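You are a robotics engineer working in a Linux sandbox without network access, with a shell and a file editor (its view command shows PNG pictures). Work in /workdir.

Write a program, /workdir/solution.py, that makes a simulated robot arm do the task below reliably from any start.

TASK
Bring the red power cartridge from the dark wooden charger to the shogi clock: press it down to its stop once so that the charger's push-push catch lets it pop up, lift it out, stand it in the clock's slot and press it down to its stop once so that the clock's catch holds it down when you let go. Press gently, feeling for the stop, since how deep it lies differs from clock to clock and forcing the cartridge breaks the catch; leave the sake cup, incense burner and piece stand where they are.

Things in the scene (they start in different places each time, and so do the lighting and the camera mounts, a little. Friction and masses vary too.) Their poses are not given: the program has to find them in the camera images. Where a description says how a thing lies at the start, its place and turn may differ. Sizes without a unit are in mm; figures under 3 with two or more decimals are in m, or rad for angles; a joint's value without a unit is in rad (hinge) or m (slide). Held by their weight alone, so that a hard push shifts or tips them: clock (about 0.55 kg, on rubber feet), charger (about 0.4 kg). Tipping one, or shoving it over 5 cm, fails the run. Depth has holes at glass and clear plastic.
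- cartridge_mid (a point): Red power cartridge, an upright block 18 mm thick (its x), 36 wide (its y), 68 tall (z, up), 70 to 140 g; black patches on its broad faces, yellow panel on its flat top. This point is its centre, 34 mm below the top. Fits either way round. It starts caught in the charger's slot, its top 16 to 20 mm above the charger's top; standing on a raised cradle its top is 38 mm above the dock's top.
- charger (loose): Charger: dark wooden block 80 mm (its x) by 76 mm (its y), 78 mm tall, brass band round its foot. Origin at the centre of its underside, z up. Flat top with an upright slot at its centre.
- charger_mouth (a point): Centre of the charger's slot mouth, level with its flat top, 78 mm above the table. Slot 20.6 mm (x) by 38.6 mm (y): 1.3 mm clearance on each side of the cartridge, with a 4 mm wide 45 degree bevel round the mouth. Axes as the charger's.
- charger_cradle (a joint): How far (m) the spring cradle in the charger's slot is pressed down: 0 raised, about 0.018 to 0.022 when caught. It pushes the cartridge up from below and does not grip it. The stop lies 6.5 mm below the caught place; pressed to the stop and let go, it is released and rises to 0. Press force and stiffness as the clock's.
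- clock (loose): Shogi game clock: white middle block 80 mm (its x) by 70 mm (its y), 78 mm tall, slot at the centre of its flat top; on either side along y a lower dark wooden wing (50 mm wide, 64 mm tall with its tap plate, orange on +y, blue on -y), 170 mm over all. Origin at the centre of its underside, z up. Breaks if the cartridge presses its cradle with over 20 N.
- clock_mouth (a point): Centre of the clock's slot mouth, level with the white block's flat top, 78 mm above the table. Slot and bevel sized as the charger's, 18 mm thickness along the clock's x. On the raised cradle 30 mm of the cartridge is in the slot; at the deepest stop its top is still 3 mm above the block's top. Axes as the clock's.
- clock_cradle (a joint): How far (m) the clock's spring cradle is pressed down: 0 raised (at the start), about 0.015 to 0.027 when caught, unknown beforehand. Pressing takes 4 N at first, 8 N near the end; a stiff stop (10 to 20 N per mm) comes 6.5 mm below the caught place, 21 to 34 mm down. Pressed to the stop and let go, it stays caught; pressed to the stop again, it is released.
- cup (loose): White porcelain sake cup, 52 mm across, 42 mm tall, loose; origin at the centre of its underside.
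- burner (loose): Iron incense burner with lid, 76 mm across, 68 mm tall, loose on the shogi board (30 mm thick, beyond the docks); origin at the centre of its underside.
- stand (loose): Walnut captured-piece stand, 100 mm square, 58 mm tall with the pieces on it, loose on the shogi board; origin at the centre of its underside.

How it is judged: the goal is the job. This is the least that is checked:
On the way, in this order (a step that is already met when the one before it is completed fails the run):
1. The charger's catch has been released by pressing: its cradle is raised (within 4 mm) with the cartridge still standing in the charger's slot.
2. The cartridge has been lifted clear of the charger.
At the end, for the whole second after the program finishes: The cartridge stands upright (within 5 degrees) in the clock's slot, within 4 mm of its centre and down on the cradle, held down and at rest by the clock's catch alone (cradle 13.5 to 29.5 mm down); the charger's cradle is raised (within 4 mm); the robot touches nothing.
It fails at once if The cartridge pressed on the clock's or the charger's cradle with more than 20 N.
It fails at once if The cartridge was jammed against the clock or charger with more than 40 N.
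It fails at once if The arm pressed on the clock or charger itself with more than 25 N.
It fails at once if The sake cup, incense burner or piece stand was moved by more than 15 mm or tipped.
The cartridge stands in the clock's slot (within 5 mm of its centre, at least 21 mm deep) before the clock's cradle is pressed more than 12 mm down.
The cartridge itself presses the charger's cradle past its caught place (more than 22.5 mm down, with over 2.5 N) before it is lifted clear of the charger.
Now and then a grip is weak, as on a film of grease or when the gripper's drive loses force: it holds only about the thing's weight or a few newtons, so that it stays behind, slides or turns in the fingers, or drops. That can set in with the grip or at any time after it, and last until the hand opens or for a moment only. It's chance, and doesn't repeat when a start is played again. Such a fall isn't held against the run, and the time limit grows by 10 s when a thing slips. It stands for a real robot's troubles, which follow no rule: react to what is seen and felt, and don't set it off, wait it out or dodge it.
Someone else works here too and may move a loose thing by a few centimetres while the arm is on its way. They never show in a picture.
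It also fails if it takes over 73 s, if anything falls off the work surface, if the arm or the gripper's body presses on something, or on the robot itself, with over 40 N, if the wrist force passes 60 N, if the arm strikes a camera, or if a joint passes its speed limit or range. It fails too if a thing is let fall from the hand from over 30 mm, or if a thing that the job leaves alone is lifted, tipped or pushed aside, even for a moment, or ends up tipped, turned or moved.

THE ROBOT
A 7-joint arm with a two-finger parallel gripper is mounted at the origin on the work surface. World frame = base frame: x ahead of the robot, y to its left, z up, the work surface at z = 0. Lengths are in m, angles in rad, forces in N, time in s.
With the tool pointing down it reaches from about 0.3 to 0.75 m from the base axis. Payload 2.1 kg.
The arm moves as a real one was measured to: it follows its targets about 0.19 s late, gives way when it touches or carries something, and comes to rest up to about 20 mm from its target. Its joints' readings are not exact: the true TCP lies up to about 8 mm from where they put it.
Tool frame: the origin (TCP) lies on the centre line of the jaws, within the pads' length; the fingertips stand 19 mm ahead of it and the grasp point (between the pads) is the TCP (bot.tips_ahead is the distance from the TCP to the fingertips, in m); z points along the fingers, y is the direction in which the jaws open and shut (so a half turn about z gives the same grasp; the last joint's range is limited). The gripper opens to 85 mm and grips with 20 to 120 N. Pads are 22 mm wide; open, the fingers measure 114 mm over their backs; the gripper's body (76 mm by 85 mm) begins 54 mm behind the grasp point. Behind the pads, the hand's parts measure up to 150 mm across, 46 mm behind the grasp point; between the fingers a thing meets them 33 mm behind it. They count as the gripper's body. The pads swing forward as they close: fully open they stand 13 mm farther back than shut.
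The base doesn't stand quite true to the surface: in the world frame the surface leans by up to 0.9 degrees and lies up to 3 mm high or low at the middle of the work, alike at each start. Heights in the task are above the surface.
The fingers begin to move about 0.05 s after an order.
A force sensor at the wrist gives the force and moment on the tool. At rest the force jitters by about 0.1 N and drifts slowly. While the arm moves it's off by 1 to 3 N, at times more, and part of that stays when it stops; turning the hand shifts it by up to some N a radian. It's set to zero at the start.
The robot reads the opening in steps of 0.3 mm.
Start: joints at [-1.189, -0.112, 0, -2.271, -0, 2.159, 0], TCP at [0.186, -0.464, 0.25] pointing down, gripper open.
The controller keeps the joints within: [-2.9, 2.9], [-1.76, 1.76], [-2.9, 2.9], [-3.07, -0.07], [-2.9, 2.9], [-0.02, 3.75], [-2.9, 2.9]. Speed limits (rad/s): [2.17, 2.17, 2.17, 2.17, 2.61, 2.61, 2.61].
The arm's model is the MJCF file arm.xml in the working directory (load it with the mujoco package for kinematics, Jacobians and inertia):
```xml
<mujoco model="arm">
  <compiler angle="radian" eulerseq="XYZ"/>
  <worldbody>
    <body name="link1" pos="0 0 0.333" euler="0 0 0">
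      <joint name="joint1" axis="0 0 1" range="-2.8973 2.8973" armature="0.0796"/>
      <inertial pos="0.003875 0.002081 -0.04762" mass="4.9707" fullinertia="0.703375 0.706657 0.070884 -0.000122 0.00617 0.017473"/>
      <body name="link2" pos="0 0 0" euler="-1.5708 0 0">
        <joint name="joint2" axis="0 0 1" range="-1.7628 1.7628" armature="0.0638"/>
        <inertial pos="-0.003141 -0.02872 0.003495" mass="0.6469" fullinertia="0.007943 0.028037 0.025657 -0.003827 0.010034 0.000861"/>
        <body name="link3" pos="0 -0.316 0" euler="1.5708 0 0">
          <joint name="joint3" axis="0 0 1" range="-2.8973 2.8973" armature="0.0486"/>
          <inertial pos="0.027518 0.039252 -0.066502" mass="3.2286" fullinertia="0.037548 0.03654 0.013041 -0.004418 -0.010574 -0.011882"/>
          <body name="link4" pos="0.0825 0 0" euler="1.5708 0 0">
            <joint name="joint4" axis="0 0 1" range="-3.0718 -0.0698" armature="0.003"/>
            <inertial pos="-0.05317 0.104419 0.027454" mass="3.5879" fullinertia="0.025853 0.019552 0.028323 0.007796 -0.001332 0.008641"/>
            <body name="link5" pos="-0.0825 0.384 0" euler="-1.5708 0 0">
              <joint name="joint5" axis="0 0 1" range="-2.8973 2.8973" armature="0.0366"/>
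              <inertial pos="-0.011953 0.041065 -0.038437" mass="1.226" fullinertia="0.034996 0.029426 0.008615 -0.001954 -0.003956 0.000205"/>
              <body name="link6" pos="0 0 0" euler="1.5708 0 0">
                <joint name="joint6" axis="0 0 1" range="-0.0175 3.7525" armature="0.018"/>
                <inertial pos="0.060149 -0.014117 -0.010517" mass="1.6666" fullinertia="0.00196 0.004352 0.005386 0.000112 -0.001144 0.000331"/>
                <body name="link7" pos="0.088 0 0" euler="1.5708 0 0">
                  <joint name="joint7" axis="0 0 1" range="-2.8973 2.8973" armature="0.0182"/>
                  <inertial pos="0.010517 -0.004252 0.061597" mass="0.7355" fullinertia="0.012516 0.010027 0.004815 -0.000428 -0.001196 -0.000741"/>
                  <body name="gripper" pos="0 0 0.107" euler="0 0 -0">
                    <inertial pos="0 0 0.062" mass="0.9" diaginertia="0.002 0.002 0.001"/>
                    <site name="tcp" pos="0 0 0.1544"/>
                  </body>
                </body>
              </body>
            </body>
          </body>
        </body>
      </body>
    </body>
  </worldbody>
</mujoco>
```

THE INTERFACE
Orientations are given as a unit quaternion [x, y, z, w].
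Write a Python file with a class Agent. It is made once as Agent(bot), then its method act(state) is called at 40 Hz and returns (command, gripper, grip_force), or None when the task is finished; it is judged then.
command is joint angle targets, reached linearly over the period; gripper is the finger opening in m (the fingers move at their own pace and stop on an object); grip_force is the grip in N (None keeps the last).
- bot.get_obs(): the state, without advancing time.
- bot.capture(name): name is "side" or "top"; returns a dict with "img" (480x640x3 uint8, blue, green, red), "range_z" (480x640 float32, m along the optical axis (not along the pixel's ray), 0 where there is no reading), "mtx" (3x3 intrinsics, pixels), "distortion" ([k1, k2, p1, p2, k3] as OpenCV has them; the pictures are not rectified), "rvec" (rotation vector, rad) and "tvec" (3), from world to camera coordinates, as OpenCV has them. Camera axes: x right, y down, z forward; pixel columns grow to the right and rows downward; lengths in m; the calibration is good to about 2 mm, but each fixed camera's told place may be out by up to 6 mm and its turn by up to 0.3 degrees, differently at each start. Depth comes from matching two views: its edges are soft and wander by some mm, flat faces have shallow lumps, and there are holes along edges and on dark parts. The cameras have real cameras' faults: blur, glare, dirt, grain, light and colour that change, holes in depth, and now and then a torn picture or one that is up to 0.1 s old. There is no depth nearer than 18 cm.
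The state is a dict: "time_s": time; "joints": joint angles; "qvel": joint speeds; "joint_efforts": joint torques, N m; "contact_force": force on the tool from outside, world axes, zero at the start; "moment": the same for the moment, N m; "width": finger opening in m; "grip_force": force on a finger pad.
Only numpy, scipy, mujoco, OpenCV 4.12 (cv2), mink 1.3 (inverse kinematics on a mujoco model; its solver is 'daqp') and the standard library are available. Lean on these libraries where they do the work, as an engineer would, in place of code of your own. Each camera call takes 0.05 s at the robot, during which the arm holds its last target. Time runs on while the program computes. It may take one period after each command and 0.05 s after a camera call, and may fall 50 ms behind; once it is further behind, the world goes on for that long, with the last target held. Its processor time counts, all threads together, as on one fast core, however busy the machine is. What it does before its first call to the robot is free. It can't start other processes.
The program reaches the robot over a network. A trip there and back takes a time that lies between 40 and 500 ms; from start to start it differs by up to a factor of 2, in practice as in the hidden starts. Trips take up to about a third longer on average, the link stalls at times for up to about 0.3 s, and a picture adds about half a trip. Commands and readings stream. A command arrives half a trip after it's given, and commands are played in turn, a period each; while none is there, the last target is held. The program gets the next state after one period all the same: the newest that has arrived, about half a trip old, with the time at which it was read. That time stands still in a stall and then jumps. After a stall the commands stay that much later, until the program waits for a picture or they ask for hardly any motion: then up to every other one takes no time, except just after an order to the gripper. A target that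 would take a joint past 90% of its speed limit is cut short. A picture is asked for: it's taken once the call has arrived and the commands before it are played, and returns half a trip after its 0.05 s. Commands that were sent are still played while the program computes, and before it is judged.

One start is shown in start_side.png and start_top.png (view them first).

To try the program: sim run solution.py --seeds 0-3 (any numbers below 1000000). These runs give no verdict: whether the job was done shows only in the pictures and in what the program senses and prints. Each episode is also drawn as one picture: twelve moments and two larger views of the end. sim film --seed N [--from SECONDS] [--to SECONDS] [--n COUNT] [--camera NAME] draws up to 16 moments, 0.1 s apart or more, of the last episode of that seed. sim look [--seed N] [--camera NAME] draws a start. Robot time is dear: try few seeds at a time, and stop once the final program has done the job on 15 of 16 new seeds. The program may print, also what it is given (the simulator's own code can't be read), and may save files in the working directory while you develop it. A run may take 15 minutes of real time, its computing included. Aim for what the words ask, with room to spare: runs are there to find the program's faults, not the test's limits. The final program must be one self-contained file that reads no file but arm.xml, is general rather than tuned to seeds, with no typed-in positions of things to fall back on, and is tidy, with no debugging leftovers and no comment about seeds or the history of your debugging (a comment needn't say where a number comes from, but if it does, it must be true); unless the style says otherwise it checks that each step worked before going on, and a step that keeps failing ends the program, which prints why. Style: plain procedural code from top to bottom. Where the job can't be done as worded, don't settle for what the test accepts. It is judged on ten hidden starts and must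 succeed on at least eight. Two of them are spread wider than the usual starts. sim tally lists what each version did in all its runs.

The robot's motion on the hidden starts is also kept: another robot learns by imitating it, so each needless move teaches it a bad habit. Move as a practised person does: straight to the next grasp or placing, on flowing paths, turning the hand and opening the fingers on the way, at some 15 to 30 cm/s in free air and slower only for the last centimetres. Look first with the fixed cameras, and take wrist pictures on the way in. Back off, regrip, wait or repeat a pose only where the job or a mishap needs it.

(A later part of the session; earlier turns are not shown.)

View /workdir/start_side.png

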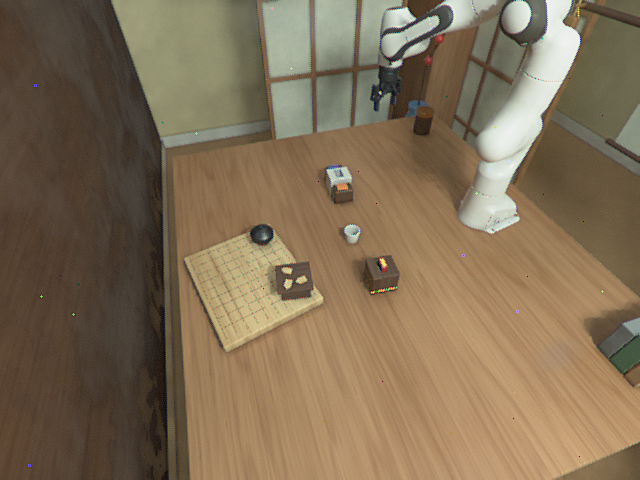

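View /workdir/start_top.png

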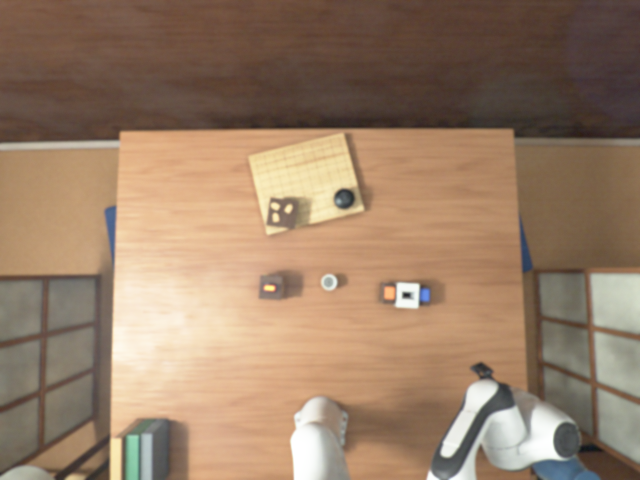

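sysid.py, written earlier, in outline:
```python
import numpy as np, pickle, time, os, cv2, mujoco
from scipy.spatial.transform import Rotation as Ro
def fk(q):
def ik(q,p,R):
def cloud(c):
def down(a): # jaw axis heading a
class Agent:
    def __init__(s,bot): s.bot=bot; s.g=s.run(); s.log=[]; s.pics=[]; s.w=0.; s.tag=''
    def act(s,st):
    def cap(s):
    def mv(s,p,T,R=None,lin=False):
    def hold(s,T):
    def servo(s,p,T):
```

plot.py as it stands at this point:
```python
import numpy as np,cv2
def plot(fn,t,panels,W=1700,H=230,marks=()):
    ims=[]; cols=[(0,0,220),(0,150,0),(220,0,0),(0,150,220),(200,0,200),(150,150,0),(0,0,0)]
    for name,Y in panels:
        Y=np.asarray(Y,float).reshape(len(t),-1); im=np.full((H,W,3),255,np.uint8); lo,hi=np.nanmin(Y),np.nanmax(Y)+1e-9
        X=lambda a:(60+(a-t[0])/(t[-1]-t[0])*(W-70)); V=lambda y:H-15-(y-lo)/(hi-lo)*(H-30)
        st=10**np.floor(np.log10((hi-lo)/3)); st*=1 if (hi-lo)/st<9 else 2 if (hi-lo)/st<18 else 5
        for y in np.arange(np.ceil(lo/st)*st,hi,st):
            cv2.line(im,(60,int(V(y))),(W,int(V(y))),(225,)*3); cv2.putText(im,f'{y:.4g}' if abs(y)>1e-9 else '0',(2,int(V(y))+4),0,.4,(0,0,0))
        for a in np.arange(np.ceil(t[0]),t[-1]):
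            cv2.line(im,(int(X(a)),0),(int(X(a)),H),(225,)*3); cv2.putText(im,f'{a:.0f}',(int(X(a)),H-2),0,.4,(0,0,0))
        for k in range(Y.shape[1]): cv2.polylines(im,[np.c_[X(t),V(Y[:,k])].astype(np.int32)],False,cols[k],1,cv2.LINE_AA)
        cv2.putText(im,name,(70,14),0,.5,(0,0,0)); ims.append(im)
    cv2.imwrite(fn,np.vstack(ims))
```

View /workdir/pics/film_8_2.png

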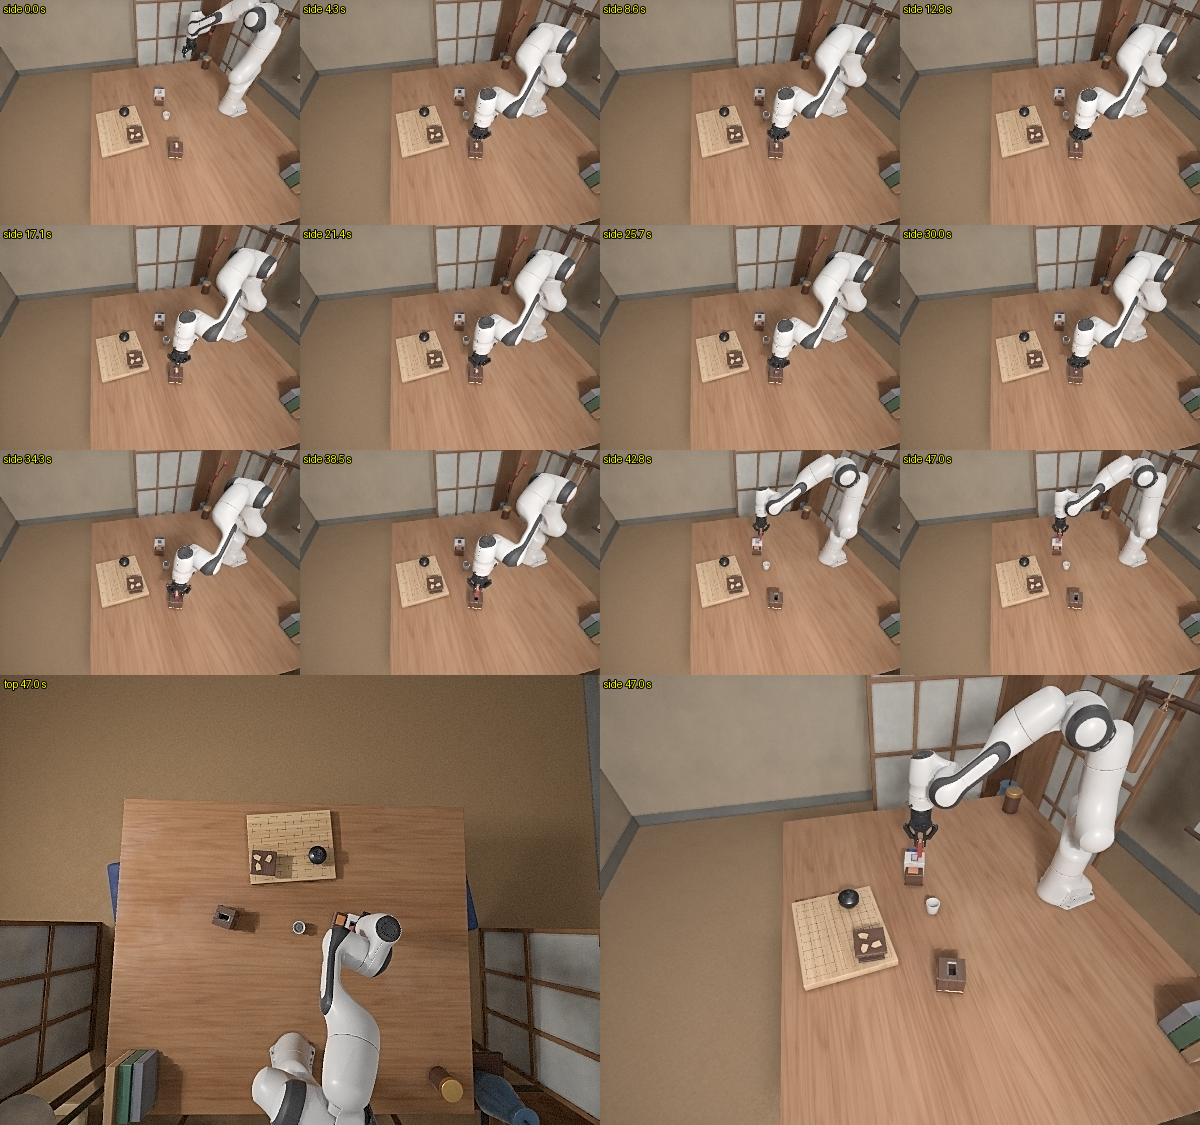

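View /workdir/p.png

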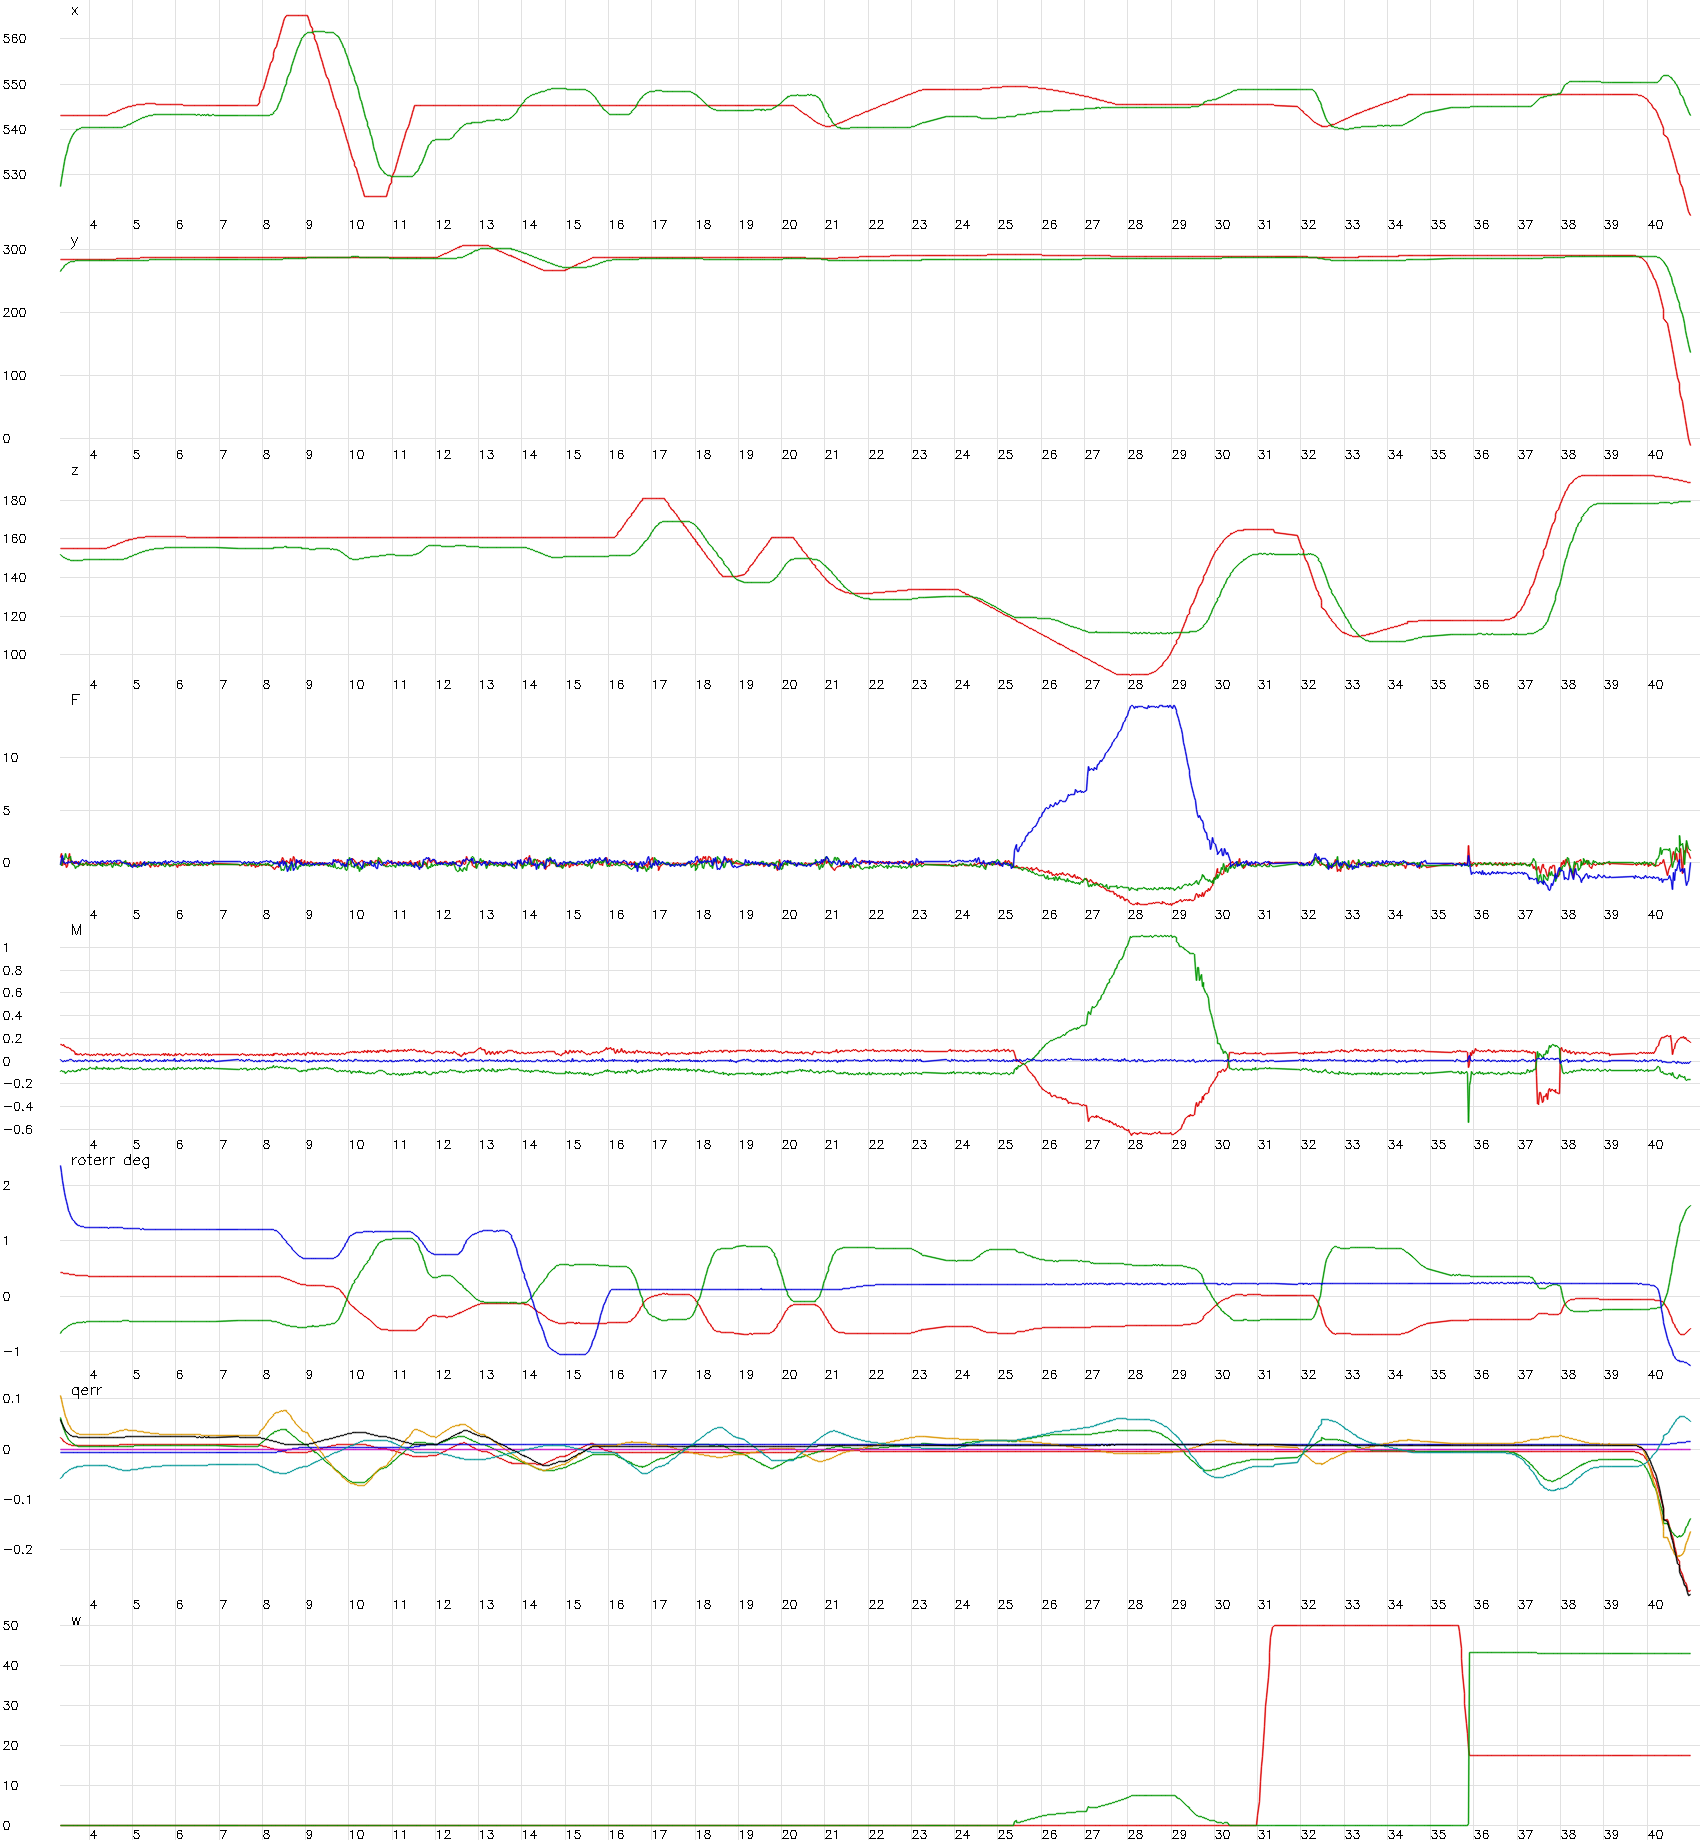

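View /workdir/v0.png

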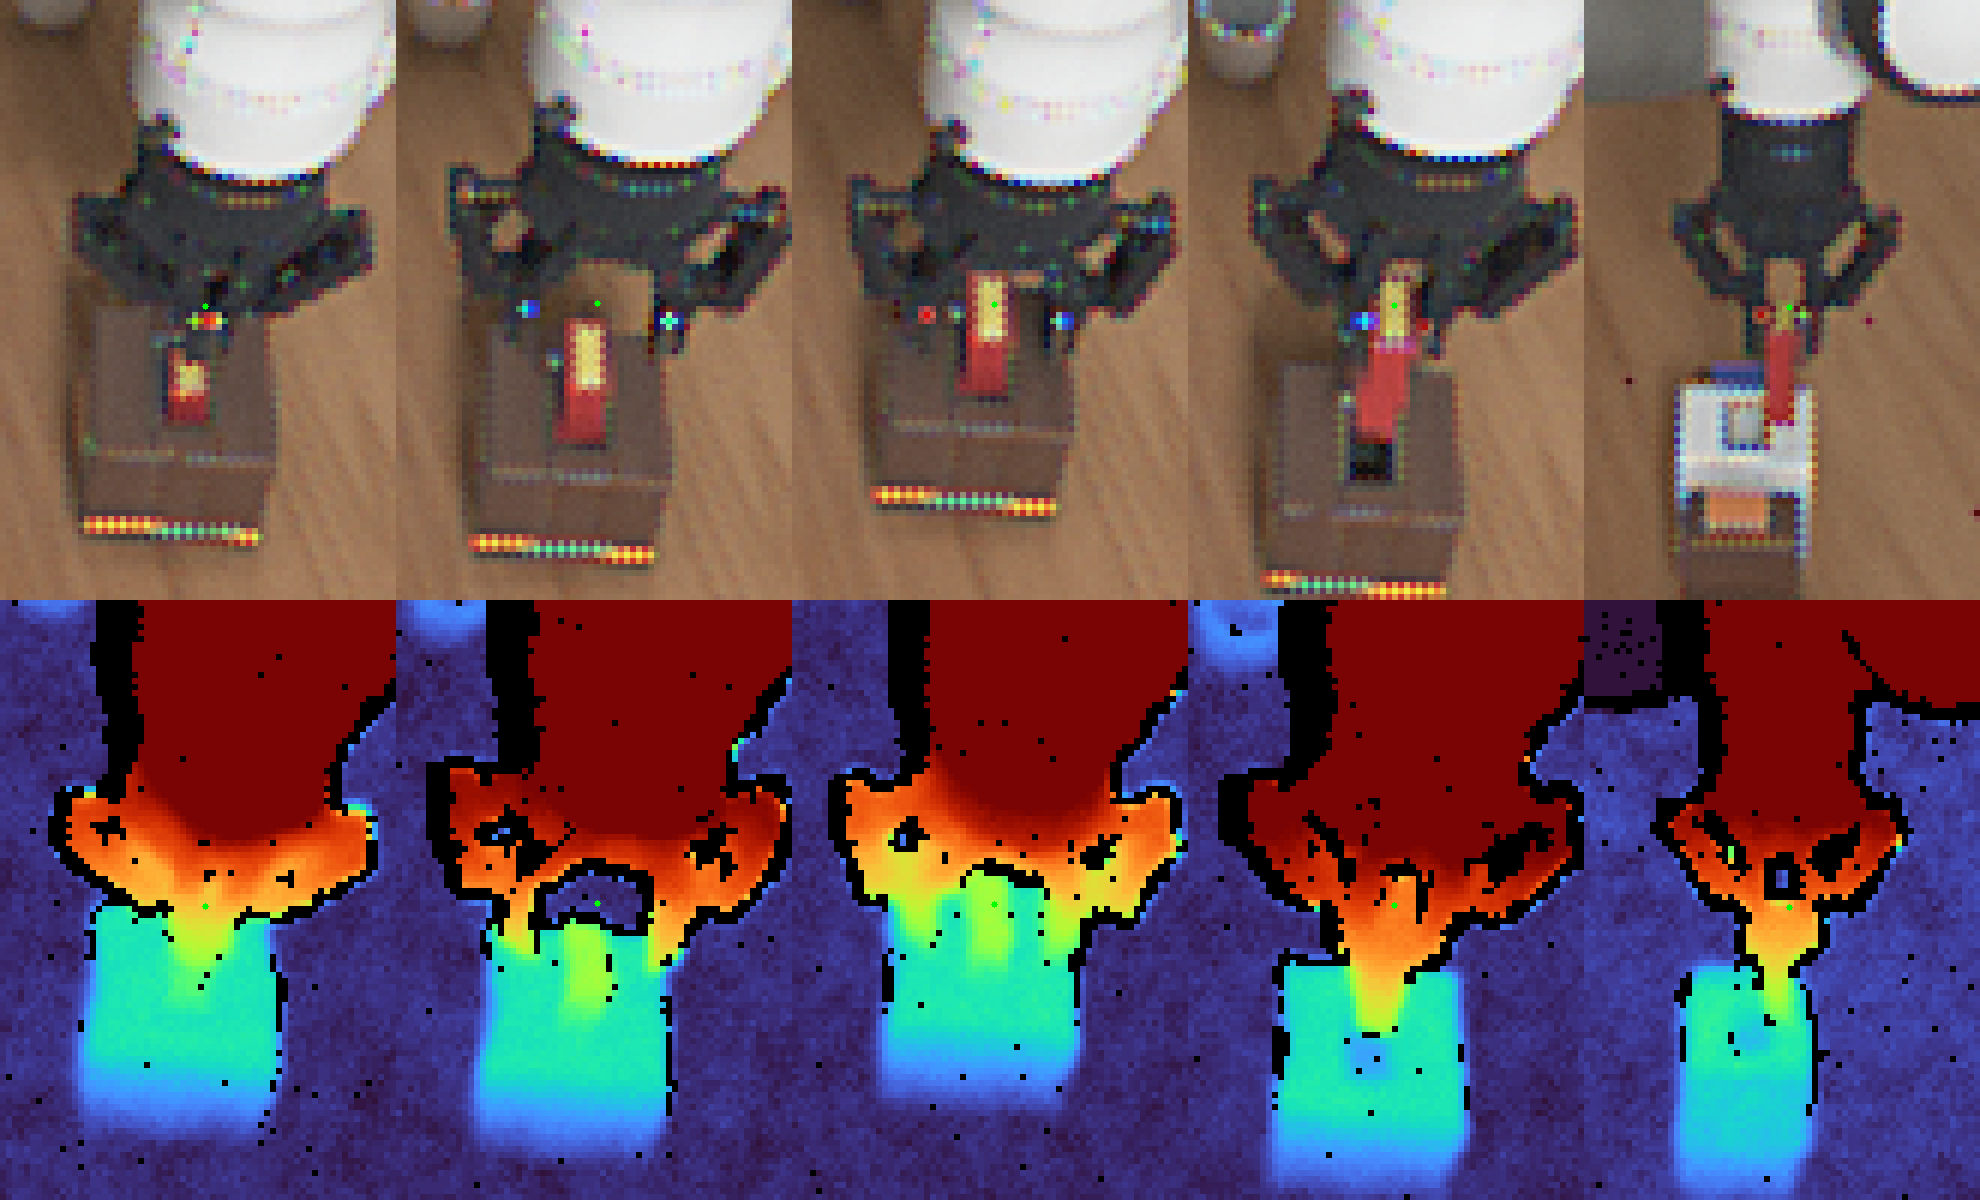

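```bash
cd /workdir; cat > b.py <<'E'
import pickle,glob,numpy as np,cv2
from sysid import *; from plot import plot
np.set_printoptions(precision=3,suppress=True,linewidth=160)
L,pics=pickle.load(open(sorted(glob.glob('data/sys*'))[-1],'rb'))
g=lambda k:np.array([l[k] for l in L]); t=g('time_s'); q=g('joints'); v=g('qvel'); tau=g('joint_efforts'); c=g('cmd')
dt=np.diff(t); print(np.unique(dt.round(3),return_counts=True)); print([(round(t[i],2),round(dt[i],3)) for i in np.where(dt>.06)[0]])
G=[];Js=[]
for a in q:
    J=fk(a)[2]; d.qvel[:]=0; mujoco.mj_forward(m,d); G.append(d.qfrc_bias.copy()); Js.append(J)
G=np.array(G);Js=np.array(Js); r=tau-G
Rs=np.array([fk(a)[1] for a in q])
N=len(t)
for off in (0,.1544):
  Jf=Js.copy()
  for i in range(N): Jf[i,:3]+=np.cross(Js[i,3:].T,-off*Rs[i][:,2]).T
  for lag in (4,5,6,7,8,9):
    e=np.roll(c,lag,0)-q; s=np.where((t>4)&(t<39))[0]
    cols=[]
    for x in (e,v):
        cols+=[x*np.eye(7)[j] for j in range(7)]
        cols+=[np.einsum('nij,nik,nk->nj',Jf[:,a:a+3],Jf[:,a:a+3],x) for a in (0,3)]
    cols+=[np.ones((N,7))*np.eye(7)[j] for j in range(7)]
    A=np.stack(cols,-1); k=np.linalg.lstsq(A[s].reshape(-1,len(cols)),r[s].ravel(),rcond=None)[0]
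    print(off,lag,(A[s]@k-r[s]).std(0),'\n',k)
s=t<60
ext=np.einsum('nij,ni->nj',Js[:,:3],g('contact_force'))
plot('p.png',t[s],[(f'j{j+1} tau-g+ext, 10v',np.clip(np.c_[r[:,j]+ext[:,j],r[:,j],10*v[:,j]],-3,3)[s]) for j in range(7)])
E
python b.py
```

View /workdir/p.png

```text
(array([0.   , 0.008, 0.017, 0.025, 0.033, 0.075, 0.083, 0.1  , 0.108, 0.133, 0.175, 0.45 , 0.517, 0.525, 0.542, 0.592]), array([ 19,   1, 398, 863, 393,   1,   1,   1,   1,   1,   1,   1,   1,   2,   1,   1]))
[(np.float64(0.0), np.float64(0.45)), (np.float64(6.92), np.float64(0.525)), (np.float64(18.97), np.float64(0.175)), (np.float64(23.3), np.float64(0.517)), (np.float64(24.24), np.float64(0.075)), (np.float64(28.36), np.float64(0.108)), (np.float64(31.38), np.float64(0.542)), (np.float64(32.48), np.float64(0.1)), (np.float64(34.47), np.float64(0.133)), (np.float64(34.9), np.float64(0.592)), (np.float64(39.17), np.float64(0.525)), (np.float64(40.38), np.float64(0.083))]
0 4 [0.221 0.556 0.18  0.46  0.145 0.207 0.087] 
 [ 19.716  47.763  67.273  17.303 132.378  26.885  30.062 310.076  -8.737  -1.109 -13.352  10.098  -4.941  -2.504  -5.748  -4.863 -65.408   2.412  -0.049
   0.086  -0.101   0.238   0.077   0.039  -0.05 ]
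0 5 [0.193 0.468 0.157 0.411 0.136 0.201 0.075] 
 [ 23.549  47.76   64.762  18.096  88.664  26.814  28.929 321.895  -7.039  -2.249 -12.815   8.769  -5.227  -2.246  -5.391  -4.679 -62.078   1.92   -0.039
   0.133  -0.092   0.187   0.062   0.015  -0.051]
0 6 [0.164 0.381 0.135 0.365 0.126 0.197 0.065] 
 [ 27.221  47.673  62.227  18.764  41.229  26.624  27.609 332.453  -5.239  -3.123 -12.178   7.508  -5.356  -1.883  -4.95   -4.376 -57.66    1.376  -0.028
   0.177  -0.08    0.141   0.047  -0.009  -0.05 ]
0 7 [0.137 0.298 0.114 0.324 0.117 0.196 0.055] 
 [ 30.56   47.546  59.744  19.276   1.573  26.338  26.157 341.488  -3.391  -3.672 -11.458   6.394  -5.317  -1.505  -4.437  -3.97  -52.161   0.798  -0.015
   0.215  -0.066   0.099   0.032  -0.032  -0.048]
0 8 [0.113 0.223 0.096 0.29  0.109 0.197 0.047] 
 [ 33.478  47.397  57.388  19.61  -42.293  25.974  24.632 348.9    -1.551  -3.887 -10.659   5.361  -5.107  -1.104  -3.866  -3.486 -45.67    0.194  -0.002
   0.248  -0.051   0.063   0.018  -0.053  -0.046]
0 9 [0.1   0.167 0.085 0.268 0.102 0.2   0.04 ] 
 [ 35.823  47.271  55.226  19.758 -79.733  25.557  23.089 354.511   0.224  -3.734  -9.803   4.53   -4.734  -0.682  -3.245  -2.939 -38.233  -0.434   0.011
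   0.275  -0.035   0.035   0.005  -0.072  -0.043]
0.1544 4 [0.221 0.552 0.177 0.371 0.062 0.129 0.048] 
 [ 19.986  33.037  62.136  23.693 149.674  26.653  19.827 340.739   3.308   1.072  -9.39    8.923  -7.826  -1.097  -5.142  -3.014 -74.887   0.819   0.072
   0.061   0.076   0.268   0.079   0.101  -0.034]
0.1544 5 [0.19  0.463 0.152 0.313 0.051 0.102 0.036] 
 [ 24.534  32.584  59.439  24.525 125.683  26.555  18.191 353.185   5.502  -0.445  -9.045   7.446  -7.888  -0.756  -4.772  -2.735 -71.111   0.517   0.09
   0.107   0.093   0.221   0.065   0.079  -0.033]
0.1544 6 [0.156 0.375 0.125 0.254 0.04  0.076 0.026] 
 [ 28.911  32.11   56.75   25.187 100.666  26.334  16.419 364.237   7.743  -1.708  -8.653   6.035  -7.755  -0.384  -4.32   -2.368 -66.134   0.199   0.11
   0.149   0.111   0.177   0.05    0.057  -0.031]
0.1544 7 [0.121 0.291 0.098 0.197 0.029 0.052 0.017] 
 [ 32.918  31.668  54.15   25.648  77.503  26.014  14.578 373.625   9.963  -2.644  -8.231   4.77   -7.422  -0.016  -3.796  -1.938 -59.973  -0.117   0.129
   0.186   0.131   0.139   0.035   0.036  -0.028]
0.1544 8 [0.085 0.213 0.072 0.145 0.02  0.032 0.013] 
 [ 36.453  31.274  51.714  25.895  54.16   25.615  12.728 381.261  12.104  -3.239  -7.777   3.588  -6.894   0.348  -3.216  -1.473 -52.73   -0.429   0.148
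   0.217   0.15    0.106   0.021   0.016  -0.025]
0.1544 9 [0.055 0.153 0.051 0.104 0.013 0.02  0.013] 
 [ 39.344  30.976  49.512  25.92   32.762  25.164  10.936 386.968  14.101  -3.45   -7.307   2.612  -6.185   0.706  -2.59   -0.995 -44.462  -0.739   0.166
   0.243   0.17    0.08    0.008  -0.001  -0.022]
```

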